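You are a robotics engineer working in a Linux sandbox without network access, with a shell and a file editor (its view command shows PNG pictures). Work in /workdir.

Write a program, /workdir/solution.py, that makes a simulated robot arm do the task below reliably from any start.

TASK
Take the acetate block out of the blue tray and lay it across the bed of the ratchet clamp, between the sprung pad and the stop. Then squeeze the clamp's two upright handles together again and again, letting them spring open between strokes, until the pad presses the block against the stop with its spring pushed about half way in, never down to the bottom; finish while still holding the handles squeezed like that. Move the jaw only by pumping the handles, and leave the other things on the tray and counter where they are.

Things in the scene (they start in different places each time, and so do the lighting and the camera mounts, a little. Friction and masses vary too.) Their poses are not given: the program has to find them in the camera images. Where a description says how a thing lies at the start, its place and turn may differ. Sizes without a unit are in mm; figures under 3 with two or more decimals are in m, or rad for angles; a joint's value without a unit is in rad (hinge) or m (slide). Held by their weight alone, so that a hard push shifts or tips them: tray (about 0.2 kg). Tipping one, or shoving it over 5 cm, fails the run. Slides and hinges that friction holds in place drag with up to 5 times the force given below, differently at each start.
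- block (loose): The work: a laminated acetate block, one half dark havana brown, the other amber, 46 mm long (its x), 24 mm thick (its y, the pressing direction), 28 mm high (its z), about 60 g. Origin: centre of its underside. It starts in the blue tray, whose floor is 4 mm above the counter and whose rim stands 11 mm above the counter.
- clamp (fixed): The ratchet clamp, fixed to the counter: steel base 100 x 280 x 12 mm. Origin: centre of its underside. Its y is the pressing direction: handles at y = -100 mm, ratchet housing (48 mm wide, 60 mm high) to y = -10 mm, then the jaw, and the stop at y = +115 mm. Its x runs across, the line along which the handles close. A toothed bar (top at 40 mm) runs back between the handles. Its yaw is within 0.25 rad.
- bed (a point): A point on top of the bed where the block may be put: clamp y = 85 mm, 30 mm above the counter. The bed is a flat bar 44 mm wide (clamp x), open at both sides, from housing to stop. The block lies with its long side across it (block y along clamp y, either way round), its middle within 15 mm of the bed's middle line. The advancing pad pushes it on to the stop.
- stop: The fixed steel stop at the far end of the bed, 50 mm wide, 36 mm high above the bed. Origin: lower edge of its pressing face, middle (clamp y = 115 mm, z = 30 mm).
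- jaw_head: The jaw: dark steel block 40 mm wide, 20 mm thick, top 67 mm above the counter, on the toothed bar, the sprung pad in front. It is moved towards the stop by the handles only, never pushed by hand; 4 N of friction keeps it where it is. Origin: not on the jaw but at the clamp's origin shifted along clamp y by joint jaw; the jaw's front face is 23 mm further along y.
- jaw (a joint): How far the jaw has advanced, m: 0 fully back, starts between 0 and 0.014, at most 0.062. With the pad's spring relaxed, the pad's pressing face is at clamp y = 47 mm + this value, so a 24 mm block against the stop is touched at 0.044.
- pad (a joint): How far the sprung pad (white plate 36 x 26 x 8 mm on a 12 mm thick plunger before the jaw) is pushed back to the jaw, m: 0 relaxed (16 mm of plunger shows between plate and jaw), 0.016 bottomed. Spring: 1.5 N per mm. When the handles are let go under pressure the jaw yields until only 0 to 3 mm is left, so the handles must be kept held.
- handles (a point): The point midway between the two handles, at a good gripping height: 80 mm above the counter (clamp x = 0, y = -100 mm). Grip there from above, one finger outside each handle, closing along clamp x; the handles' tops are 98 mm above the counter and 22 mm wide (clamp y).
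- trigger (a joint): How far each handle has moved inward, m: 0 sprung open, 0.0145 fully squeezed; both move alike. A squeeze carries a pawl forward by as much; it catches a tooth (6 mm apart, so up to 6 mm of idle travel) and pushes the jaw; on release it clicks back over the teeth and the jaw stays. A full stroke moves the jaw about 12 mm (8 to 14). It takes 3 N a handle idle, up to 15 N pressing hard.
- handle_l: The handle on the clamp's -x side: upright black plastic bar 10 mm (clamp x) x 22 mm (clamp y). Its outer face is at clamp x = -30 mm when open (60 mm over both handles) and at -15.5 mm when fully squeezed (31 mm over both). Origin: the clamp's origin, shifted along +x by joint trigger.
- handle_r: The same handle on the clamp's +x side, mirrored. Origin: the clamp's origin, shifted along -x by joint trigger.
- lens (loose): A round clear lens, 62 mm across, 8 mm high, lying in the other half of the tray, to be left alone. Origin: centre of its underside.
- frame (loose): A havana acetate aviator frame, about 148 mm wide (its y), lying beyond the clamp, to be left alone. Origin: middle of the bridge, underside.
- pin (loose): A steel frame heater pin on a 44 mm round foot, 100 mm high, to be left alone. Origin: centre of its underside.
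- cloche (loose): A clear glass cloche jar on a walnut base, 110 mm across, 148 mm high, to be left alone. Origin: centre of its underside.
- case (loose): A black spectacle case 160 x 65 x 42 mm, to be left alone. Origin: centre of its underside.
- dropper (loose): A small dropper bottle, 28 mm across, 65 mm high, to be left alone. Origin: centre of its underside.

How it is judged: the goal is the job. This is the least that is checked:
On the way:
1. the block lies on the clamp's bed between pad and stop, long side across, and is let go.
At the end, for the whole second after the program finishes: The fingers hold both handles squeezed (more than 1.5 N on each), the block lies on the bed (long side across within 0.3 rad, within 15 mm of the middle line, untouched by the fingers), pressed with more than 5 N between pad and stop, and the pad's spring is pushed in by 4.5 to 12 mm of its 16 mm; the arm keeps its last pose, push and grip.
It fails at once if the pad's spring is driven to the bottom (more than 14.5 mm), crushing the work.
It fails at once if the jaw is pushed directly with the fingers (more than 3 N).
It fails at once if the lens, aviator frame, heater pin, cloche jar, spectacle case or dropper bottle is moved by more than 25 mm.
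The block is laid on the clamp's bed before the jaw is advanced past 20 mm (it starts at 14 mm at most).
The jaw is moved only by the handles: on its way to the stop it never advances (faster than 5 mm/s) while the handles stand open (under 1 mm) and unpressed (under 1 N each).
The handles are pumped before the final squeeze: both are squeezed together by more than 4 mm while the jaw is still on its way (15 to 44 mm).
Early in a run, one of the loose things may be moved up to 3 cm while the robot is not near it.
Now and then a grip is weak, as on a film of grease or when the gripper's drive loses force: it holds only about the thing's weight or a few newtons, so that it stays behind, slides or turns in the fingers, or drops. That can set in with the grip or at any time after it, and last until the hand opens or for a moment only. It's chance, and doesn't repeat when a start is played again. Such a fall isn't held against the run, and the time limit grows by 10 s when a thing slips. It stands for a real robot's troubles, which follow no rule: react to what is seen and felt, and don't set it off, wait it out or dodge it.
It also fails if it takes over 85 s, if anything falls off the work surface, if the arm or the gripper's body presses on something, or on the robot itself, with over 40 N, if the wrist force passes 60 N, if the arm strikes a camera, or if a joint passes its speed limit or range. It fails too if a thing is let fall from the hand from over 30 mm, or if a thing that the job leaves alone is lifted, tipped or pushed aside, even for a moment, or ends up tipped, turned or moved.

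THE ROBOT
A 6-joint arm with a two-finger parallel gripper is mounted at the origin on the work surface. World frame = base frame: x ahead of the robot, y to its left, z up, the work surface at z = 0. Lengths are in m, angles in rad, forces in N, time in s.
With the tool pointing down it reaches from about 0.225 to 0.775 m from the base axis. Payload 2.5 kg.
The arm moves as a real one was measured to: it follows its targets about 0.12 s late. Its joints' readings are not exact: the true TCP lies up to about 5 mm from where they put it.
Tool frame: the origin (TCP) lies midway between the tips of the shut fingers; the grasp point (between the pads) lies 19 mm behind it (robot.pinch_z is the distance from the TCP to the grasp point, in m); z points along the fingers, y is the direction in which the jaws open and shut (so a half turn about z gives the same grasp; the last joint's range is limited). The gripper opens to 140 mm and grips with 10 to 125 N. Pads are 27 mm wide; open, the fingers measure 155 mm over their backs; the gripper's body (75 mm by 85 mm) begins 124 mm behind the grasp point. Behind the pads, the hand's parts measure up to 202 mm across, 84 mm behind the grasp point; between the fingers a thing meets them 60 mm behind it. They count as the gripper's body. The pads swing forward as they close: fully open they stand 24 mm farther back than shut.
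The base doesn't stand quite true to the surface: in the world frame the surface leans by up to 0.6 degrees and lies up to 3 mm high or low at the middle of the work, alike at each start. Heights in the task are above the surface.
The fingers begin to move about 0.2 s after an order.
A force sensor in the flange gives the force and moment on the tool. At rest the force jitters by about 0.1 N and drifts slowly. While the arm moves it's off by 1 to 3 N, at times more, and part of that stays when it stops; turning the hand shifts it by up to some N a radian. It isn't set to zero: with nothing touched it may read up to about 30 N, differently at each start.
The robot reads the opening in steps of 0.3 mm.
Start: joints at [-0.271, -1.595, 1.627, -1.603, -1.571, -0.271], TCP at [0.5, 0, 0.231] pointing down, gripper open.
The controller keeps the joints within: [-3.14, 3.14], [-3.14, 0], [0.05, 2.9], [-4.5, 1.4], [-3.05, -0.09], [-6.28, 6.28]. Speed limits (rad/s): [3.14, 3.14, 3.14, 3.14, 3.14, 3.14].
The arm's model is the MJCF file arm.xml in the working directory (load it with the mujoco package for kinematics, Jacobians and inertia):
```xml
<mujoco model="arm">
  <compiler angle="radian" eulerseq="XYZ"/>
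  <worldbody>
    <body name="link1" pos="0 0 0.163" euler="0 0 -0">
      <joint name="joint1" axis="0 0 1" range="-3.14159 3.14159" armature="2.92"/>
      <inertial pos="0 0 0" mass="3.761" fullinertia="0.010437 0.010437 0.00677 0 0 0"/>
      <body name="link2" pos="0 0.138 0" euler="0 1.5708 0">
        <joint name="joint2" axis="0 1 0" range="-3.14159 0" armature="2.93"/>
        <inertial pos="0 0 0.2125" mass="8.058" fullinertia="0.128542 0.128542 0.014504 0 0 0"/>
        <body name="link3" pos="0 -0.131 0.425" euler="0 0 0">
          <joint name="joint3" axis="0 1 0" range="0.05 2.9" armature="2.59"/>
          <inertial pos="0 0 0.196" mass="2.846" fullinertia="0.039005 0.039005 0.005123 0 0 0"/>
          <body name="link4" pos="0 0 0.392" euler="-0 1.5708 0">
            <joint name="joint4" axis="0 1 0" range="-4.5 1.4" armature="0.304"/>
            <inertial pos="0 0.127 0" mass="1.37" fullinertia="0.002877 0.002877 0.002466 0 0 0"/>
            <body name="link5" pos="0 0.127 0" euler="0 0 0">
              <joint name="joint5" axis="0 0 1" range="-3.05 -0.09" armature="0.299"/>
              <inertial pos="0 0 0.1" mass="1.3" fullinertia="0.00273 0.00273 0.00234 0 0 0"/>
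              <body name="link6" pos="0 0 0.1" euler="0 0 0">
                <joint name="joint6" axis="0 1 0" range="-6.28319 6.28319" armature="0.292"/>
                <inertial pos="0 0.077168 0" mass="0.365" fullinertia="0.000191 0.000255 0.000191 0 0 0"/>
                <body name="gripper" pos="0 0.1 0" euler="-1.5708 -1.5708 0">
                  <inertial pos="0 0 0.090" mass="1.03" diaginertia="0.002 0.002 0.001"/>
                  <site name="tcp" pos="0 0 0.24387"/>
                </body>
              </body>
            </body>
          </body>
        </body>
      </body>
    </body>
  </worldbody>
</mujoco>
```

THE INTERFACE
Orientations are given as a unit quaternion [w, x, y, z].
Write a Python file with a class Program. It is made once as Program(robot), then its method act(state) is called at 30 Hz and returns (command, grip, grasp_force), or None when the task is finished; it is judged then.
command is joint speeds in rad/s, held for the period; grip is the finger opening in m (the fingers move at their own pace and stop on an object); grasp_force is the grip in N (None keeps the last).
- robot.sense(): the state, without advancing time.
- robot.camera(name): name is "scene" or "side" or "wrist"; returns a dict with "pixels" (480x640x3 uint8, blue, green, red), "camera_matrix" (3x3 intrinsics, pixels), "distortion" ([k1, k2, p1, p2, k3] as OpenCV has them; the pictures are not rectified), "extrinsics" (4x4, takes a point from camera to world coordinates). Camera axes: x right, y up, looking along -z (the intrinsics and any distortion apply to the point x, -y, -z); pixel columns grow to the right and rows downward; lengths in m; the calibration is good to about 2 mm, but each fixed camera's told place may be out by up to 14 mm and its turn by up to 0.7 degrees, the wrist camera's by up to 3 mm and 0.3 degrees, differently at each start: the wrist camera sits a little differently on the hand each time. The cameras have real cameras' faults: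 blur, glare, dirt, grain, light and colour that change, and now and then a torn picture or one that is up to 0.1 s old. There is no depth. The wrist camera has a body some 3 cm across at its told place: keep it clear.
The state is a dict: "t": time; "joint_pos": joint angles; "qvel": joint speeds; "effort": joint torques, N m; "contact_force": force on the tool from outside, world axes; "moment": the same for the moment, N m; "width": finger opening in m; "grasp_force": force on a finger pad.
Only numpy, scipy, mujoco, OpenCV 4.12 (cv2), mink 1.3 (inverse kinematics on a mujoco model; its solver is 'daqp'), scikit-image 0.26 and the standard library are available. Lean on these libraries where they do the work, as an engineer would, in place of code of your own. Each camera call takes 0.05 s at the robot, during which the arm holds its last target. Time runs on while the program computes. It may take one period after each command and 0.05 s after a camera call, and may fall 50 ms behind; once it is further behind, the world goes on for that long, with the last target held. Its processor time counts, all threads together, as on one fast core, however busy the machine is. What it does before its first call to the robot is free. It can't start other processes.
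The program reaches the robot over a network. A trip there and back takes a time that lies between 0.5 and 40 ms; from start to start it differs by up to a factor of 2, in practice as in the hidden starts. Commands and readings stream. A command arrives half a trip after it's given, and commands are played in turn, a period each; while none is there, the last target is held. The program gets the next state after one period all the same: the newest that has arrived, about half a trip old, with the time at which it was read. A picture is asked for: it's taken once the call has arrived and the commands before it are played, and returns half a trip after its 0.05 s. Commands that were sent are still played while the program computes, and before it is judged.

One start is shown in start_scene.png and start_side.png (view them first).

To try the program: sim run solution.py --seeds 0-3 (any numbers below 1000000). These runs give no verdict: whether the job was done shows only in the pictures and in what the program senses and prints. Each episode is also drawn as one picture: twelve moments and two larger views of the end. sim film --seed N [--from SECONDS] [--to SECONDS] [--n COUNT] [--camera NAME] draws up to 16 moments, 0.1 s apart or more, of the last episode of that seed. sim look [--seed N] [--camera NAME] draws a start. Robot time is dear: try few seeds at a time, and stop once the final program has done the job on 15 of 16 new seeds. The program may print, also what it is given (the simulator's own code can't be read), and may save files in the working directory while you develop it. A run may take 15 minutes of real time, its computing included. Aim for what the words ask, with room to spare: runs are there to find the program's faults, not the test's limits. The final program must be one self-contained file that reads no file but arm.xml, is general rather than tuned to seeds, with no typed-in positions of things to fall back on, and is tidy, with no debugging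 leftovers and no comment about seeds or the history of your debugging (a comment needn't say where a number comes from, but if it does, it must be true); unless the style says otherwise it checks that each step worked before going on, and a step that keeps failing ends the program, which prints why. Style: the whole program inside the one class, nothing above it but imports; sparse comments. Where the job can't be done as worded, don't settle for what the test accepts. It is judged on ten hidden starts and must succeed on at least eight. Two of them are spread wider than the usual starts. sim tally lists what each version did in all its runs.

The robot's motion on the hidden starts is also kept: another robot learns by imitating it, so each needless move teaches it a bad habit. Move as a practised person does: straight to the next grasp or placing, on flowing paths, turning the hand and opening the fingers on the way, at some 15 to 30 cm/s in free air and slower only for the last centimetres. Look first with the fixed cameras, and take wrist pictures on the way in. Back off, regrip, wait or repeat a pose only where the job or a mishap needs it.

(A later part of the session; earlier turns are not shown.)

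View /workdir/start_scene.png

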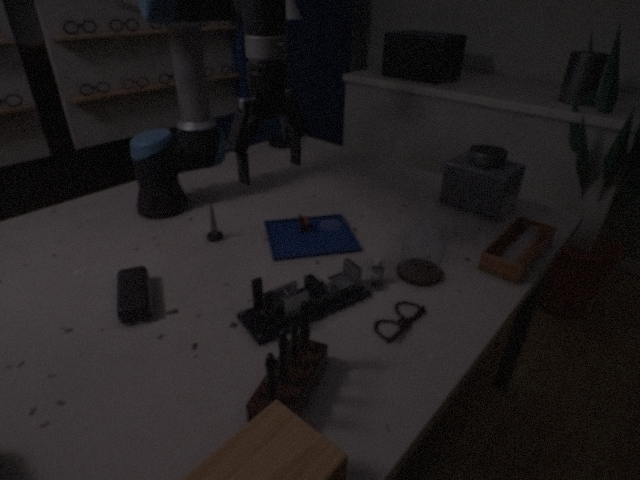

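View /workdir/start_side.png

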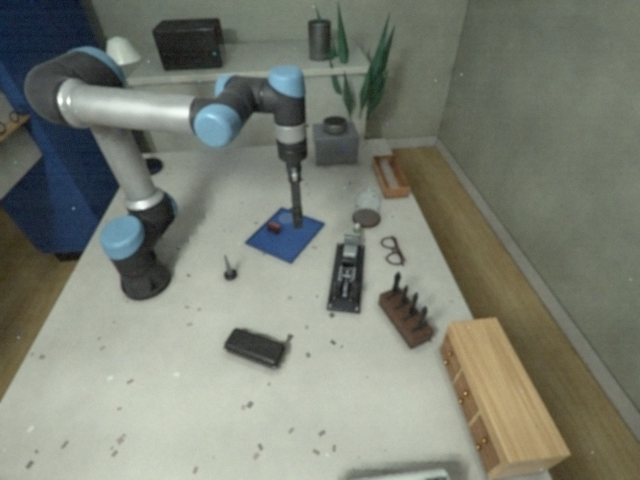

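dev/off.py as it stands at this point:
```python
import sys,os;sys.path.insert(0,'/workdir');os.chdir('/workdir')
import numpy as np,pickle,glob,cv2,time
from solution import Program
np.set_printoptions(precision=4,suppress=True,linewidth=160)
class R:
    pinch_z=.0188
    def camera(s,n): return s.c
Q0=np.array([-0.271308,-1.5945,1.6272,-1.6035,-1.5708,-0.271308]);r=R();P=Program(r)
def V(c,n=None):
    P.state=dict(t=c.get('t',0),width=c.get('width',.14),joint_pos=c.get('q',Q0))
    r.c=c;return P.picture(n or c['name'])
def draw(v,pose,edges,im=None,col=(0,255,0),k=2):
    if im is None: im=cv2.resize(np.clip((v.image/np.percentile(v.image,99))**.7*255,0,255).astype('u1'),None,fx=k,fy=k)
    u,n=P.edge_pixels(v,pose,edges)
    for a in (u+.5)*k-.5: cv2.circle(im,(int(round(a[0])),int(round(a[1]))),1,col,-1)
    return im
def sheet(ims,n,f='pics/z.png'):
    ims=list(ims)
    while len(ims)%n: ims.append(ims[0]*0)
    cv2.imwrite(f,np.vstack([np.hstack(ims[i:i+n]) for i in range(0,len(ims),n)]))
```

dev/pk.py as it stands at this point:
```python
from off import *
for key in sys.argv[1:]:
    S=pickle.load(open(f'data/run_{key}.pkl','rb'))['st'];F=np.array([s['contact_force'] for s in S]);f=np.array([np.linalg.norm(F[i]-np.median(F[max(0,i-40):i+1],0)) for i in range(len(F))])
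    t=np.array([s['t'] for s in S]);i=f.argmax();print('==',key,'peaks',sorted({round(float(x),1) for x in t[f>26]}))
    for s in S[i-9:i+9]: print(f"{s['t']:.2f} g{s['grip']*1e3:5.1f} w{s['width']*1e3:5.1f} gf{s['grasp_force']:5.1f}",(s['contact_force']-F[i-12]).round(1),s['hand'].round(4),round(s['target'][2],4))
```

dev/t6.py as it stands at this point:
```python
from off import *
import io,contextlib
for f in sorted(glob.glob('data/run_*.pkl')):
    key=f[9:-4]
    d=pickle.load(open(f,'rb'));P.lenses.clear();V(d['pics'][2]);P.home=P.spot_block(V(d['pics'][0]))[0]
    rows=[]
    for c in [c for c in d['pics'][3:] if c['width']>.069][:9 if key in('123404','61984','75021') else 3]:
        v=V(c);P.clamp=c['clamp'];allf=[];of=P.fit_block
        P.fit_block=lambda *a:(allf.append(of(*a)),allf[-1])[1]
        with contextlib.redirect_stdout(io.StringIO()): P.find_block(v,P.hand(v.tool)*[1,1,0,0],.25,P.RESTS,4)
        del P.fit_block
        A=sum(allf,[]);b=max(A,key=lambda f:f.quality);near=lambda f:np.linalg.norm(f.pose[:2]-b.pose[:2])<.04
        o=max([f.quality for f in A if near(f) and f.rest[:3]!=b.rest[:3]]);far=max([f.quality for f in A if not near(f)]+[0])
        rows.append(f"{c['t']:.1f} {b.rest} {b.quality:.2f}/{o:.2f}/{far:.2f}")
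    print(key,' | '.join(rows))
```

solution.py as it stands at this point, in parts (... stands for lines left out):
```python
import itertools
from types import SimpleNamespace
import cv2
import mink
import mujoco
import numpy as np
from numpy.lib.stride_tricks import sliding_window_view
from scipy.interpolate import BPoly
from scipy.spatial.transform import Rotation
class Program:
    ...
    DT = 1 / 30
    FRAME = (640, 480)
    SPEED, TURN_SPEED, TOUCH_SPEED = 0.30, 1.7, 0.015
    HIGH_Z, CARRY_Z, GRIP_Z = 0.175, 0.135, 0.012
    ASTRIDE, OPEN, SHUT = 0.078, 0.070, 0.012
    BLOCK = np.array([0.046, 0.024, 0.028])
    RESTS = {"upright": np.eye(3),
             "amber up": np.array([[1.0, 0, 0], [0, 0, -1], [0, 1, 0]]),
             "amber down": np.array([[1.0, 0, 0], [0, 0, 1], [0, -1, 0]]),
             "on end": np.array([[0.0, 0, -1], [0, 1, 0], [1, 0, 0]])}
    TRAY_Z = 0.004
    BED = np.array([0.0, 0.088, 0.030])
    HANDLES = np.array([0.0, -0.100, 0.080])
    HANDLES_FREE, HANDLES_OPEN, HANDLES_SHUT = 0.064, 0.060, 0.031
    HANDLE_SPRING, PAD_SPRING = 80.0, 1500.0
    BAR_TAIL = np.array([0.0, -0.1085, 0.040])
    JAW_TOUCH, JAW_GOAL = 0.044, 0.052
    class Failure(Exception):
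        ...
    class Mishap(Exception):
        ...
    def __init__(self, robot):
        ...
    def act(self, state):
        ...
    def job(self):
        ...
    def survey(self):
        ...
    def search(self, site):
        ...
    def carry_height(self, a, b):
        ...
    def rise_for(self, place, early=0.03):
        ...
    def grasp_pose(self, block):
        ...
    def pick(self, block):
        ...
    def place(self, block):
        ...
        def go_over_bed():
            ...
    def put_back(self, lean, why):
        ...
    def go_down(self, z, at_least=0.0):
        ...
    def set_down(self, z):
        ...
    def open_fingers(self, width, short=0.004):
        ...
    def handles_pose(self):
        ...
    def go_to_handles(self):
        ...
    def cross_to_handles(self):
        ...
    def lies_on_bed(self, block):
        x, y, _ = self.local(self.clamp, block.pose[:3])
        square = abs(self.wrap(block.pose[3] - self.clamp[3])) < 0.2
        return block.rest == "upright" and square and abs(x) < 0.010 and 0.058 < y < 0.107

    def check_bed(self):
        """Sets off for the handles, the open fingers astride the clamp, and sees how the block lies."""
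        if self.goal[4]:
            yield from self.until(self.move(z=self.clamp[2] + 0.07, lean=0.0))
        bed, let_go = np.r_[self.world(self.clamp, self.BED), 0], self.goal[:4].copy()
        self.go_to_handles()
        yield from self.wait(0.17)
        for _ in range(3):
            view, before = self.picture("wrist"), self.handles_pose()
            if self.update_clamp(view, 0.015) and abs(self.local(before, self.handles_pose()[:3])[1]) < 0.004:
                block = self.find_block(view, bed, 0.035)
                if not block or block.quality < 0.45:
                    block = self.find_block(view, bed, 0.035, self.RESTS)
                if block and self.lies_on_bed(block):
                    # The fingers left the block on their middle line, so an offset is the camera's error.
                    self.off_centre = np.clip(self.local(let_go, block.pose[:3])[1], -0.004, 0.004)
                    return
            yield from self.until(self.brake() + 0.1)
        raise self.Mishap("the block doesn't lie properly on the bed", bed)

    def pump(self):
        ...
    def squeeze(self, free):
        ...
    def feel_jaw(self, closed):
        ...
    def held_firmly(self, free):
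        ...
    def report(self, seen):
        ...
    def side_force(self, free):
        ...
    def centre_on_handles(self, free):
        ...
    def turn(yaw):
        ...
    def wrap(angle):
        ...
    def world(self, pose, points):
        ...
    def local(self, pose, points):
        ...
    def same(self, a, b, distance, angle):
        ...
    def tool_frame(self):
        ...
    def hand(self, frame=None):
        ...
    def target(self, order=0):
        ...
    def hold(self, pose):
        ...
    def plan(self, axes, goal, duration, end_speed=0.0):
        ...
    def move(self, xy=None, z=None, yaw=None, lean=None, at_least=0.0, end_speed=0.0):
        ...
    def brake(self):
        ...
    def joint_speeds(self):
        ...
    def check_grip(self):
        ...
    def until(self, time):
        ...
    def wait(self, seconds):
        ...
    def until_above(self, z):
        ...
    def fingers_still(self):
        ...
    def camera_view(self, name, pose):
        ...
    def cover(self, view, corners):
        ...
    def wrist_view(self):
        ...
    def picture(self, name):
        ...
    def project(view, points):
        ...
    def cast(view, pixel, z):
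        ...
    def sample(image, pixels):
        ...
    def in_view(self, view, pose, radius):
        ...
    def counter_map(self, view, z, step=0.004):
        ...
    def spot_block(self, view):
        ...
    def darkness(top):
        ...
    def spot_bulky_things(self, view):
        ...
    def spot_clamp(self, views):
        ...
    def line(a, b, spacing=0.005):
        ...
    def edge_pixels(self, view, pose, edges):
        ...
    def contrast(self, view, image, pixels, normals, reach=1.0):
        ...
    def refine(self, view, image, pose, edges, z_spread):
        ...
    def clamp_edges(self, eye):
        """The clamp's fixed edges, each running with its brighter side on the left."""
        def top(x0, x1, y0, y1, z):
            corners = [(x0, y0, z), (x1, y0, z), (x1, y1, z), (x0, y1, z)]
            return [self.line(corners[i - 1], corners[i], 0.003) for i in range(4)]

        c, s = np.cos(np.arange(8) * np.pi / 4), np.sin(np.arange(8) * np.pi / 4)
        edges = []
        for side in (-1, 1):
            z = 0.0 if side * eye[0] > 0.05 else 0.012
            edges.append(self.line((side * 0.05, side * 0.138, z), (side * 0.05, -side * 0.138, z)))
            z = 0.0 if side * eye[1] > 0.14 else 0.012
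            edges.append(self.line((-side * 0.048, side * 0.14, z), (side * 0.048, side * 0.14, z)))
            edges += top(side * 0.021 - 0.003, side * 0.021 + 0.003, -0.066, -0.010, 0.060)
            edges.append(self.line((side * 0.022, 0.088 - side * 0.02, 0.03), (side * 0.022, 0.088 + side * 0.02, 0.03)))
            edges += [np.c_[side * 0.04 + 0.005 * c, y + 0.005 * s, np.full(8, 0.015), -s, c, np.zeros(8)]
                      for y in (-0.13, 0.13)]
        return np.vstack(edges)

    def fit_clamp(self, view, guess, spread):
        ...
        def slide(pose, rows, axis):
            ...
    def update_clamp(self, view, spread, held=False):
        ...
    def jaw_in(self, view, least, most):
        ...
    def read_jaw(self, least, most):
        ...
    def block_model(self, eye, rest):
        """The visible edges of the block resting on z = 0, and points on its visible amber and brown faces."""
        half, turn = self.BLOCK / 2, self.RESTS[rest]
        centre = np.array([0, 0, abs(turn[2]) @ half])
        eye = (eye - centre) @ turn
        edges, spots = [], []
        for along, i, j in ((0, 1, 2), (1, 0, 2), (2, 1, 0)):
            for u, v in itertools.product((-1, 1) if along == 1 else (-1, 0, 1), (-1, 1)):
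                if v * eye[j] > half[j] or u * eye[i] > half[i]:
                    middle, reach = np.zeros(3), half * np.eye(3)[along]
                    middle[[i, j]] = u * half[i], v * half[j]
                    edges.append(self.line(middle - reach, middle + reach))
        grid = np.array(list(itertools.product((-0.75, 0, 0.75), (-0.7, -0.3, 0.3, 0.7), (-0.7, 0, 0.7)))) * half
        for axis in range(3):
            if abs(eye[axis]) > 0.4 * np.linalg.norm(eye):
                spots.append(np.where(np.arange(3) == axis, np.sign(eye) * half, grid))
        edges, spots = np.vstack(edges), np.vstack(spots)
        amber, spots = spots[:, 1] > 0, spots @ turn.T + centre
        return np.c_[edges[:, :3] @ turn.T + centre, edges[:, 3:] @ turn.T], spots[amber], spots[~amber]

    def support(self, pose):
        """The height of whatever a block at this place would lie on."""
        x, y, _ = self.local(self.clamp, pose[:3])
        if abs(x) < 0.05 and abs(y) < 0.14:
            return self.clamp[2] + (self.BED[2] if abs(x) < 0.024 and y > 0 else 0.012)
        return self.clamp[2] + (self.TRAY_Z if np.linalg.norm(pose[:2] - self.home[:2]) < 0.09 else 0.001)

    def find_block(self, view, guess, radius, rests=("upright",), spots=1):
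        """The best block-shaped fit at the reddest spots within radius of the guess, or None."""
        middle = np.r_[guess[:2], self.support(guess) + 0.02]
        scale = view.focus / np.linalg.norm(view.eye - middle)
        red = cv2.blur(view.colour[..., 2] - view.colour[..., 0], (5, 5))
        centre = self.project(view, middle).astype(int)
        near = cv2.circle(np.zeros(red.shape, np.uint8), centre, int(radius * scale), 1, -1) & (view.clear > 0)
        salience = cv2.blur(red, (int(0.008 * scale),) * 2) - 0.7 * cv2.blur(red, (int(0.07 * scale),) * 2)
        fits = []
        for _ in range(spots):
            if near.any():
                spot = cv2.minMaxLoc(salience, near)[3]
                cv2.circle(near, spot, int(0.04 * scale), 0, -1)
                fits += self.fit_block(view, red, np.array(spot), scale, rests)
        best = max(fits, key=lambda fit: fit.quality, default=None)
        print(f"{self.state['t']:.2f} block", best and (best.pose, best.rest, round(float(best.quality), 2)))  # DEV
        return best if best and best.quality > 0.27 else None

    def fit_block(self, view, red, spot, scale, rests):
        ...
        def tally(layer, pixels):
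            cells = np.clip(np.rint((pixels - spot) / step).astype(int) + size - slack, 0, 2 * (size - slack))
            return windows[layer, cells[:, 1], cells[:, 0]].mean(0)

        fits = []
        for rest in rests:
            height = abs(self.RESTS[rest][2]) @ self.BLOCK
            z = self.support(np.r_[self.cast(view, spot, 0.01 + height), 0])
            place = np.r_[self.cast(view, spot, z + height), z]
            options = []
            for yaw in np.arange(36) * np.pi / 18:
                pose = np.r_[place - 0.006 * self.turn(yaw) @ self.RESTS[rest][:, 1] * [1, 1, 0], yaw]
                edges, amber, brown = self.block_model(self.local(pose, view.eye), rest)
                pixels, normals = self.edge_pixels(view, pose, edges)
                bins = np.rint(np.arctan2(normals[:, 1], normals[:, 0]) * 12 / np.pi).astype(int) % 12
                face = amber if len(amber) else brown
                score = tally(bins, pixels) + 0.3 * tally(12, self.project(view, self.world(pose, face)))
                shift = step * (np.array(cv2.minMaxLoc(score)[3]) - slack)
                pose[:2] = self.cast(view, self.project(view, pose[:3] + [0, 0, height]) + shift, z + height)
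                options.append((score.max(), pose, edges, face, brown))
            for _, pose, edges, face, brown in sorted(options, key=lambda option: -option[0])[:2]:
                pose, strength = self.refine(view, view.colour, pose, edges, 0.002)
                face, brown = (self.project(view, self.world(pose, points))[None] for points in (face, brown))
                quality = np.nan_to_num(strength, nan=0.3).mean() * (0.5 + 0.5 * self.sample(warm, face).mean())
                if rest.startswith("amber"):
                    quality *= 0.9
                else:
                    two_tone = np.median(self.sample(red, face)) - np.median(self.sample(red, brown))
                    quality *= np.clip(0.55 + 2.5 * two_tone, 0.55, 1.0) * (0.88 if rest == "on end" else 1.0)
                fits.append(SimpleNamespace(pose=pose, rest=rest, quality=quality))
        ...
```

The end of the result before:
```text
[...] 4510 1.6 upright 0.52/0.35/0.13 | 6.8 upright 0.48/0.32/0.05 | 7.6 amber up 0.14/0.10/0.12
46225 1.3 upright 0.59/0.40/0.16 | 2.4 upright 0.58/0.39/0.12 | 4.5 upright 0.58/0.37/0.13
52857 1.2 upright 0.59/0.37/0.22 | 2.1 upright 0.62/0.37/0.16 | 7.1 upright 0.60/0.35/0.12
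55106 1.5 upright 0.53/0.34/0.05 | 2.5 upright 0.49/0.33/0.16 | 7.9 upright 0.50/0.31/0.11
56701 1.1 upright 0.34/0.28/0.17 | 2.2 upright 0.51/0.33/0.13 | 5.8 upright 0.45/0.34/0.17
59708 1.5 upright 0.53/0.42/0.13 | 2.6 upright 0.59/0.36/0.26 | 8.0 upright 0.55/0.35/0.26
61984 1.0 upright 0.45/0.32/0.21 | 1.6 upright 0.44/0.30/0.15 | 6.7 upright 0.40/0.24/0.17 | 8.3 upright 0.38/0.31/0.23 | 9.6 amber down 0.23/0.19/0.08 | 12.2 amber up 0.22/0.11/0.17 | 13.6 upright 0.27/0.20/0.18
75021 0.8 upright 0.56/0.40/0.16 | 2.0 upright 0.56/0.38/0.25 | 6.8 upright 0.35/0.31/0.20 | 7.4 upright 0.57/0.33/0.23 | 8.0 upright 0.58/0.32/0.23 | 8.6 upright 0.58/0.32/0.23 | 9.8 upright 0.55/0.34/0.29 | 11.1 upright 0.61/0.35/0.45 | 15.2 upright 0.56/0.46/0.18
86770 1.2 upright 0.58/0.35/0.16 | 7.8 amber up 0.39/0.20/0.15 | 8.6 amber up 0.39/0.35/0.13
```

```bash
cd /workdir; cat > dev/t10.py <<'E'
from off import *
import io,contextlib
o=[]
for key,t in (('22951',2.4),('75021',11.1),('14907',2.2),('123404',12.3),('134411',2.0),('14907',7.6)):
    d=pickle.load(open(f'data/run_{key}.pkl','rb'));P.lenses.clear();V(d['pics'][2]);P.home=P.spot_block(V(d['pics'][0]))[0]
    c=min(d['pics'],key=lambda c:abs(c['t']-t));v=V(c);P.clamp=c['clamp'];allf=[];of=P.fit_block
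    P.fit_block=lambda *a:(allf.append(of(*a)),allf[-1])[1]
    with contextlib.redirect_stdout(io.StringIO()): P.find_block(v,P.hand(v.tool)*[1,1,0,0],.25,P.RESTS,4)
    del P.fit_block;im=None
    red=cv2.blur(v.colour[...,2]-v.colour[...,0],(5,5))
    for F in allf:
        b=max(F,key=lambda f:f.quality);e,a,br=P.block_model(P.local(b.pose,v.eye),b.rest);im=draw(v,b.pose,e,im,k=1);u=P.project(v,b.pose[:3]).astype(int);cv2.putText(im,f'{b.rest} {b.quality:.2f}',(min(u[0],500),max(u[1]-30,20)),0,.55,(0,0,255),2)
    o.append(im)
sheet(o,3,'pics/t10.png')
E
python dev/t10.py
```

View /workdir/pics/t10.png

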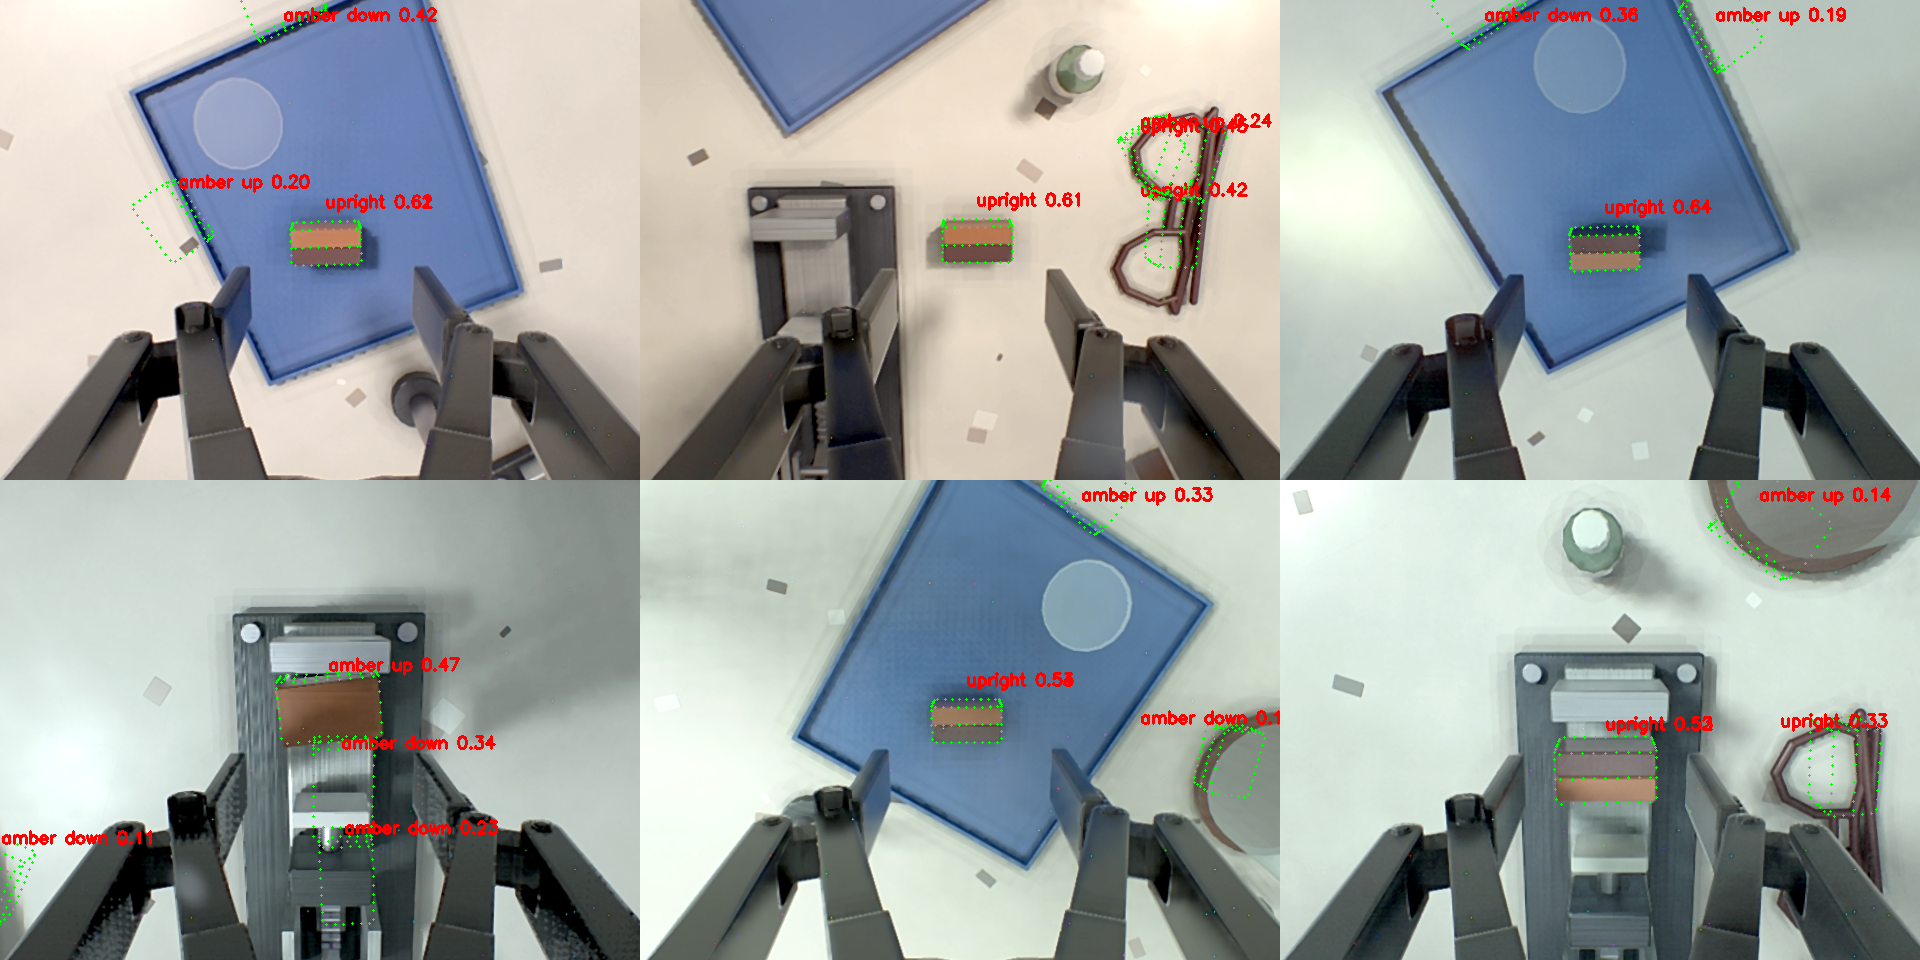

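```bash
cd /workdir; python - <<'E'
s=open('solution.py').read()
def rep(a,b):
    global s
    assert s.count(a)>=1,a
    s=s.replace(a,b)
def between(a,b,new):
    global s
    i=s.index(a);j=s.index(b,i);s=s[:i]+new+s[j:]
between('        grid = np.array(list(itertools.product((-0.75','    def support','''        edges = np.vstack(edges)
        spots = np.array(list(itertools.product((-0.75, 0, 0.75), (-0.7, -0.3, 0.3, 0.7), (-0.7, 0, 0.7))))
        spots = np.where(turn[2] == 0, spots, turn[2]) * half
        amber, spots = spots[:, 1] > 0, spots @ turn.T + centre
        return np.c_[edges[:, :3] @ turn.T + centre, edges[:, 3:] @ turn.T], spots[amber], spots[~amber]

''')
rep('edges, spots = [], []','edges = []')
rep('and points on its visible amber and brown faces.','and amber and brown points on its top.')
between('                quality = np.nan_to_num(strength, nan=0.3)','                fits.append(SimpleNamespace','''                quality = np.nan_to_num(strength, nan=0.1).mean() * (0.5 + 0.5 * self.sample(warm, face).mean())
                if rest.startswith("amber"):
                    quality *= 0.9
                else:
                    b, _, r = np.median(self.sample(view.colour, face) - self.sample(view.colour, brown), (0, 1))
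                    quality *= np.clip(0.55 + 3 * min(r, r - b), 0.55, 1.0) * (0.88 if rest == "on end" else 1.0)
''')
rep('''        return best if best and best.quality > 0.27 else None
''','''        if best is None or best.quality < 0.27:
            return None
        best.sure = all(best.quality > 1.15 * fit.quality for fit in fits if fit.rest != best.rest)
        return best
''')
rep('block.quality < 0.45:','block.quality < 0.47:')
rep('return block.rest == "upright" and square','return block.rest == "upright" and block.sure and square')
open('solution.py','w').write(s)
E
python dev/t6.py
```

```text
123404 1.0 upright 0.49/0.38/0.23 | 2.7 upright 0.62/0.43/0.14 | 7.3 amber up 0.42/0.32/0.14 | 7.9 amber up 0.43/0.25/0.11 | 11.7 amber up 0.43/0.26/0.18 | 12.3 amber up 0.47/0.23/0.20 | 12.9 amber up 0.47/0.23/0.21 | 13.5 amber up 0.47/0.23/0.19 | 14.8 amber up 0.57/0.26/0.12
13356 1.9 upright 0.54/0.35/0.23 | 6.8 upright 0.57/0.35/0.14 | 7.8 amber up 0.19/0.15/0.11
134411 2.0 upright 0.54/0.38/0.27 | 7.3 upright 0.67/0.37/0.16 | 8.1 amber up 0.15/0.11/0.10
148822 1.0 upright 0.57/0.40/0.17 | 3.0 upright 0.55/0.34/0.09 | 8.4 upright 0.60/0.37/0.10
14907 1.1 upright 0.65/0.41/0.17 | 2.2 upright 0.64/0.45/0.30 | 7.6 upright 0.53/0.36/0.25
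17308 2.2 upright 0.52/0.37/0.22 | 6.6 upright 0.56/0.36/0.14 | 7.1 upright 0.57/0.37/0.14
22951 1.3 upright 0.60/0.42/0.22 | 2.4 upright 0.62/0.42/0.37 | 7.0 upright 0.60/0.39/0.20
31323 1.3 upright 0.56/0.37/0.13 | 2.6 upright 0.64/0.47/0.13 | 9.0 on end 0.45/0.36/0.12
31405 1.1 upright 0.51/0.34/0.14 | 6.2 upright 0.50/0.31/0.12 | 7.3 amber down 0.25/0.15/0.17
3484 1.7 upright 0.63/0.41/0.13 | 8.2 amber up 0.46/0.21/0.17 | 9.1 amber up 0.52/0.21/0.18
39333 0.8 upright 0.58/0.41/0.12 | 2.1 upright 0.65/0.51/0.17 | 8.7 on end 0.50/0.32/0.13
4510 1.6 upright 0.52/0.35/0.13 | 6.8 upright 0.48/0.32/0.14 | 7.6 amber up 0.14/0.10/0.12
46225 1.3 upright 0.59/0.40/0.16 | 2.4 upright 0.58/0.39/0.12 | 4.5 upright 0.58/0.37/0.13
52857 1.2 upright 0.59/0.37/0.19 | 2.1 upright 0.62/0.37/0.13 | 7.1 upright 0.60/0.35/0.12
55106 1.5 upright 0.53/0.34/0.05 | 2.5 upright 0.49/0.33/0.13 | 7.9 upright 0.50/0.31/0.11
56701 1.1 upright 0.36/0.28/0.17 | 2.2 upright 0.51/0.33/0.14 | 5.8 upright 0.43/0.34/0.14
59708 1.5 upright 0.53/0.42/0.13 | 2.6 upright 0.59/0.36/0.17 | 8.0 upright 0.55/0.35/0.15
61984 1.0 upright 0.45/0.32/0.21 | 1.6 upright 0.44/0.30/0.15 | 6.7 upright 0.40/0.24/0.16 | 8.3 upright 0.38/0.31/0.20 | 9.6 amber up 0.17/0.10/0.05 | 12.2 amber up 0.22/0.11/0.16 | 13.6 upright 0.24/0.20/0.18
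75021 0.8 upright 0.63/0.42/0.16 | 2.0 upright 0.56/0.38/0.24 | 6.8 upright 0.34/0.31/0.19 | 7.4 upright 0.57/0.33/0.22 | 8.0 upright 0.58/0.32/0.22 | 8.6 upright 0.58/0.32/0.22 | 9.8 upright 0.55/0.34/0.22 | 11.1 upright 0.61/0.35/0.32 | 15.2 upright 0.56/0.46/0.18
86770 1.2 upright 0.58/0.38/0.16 | 7.8 amber up 0.39/0.20/0.15 | 8.6 amber down 0.42/0.21/0.13
```

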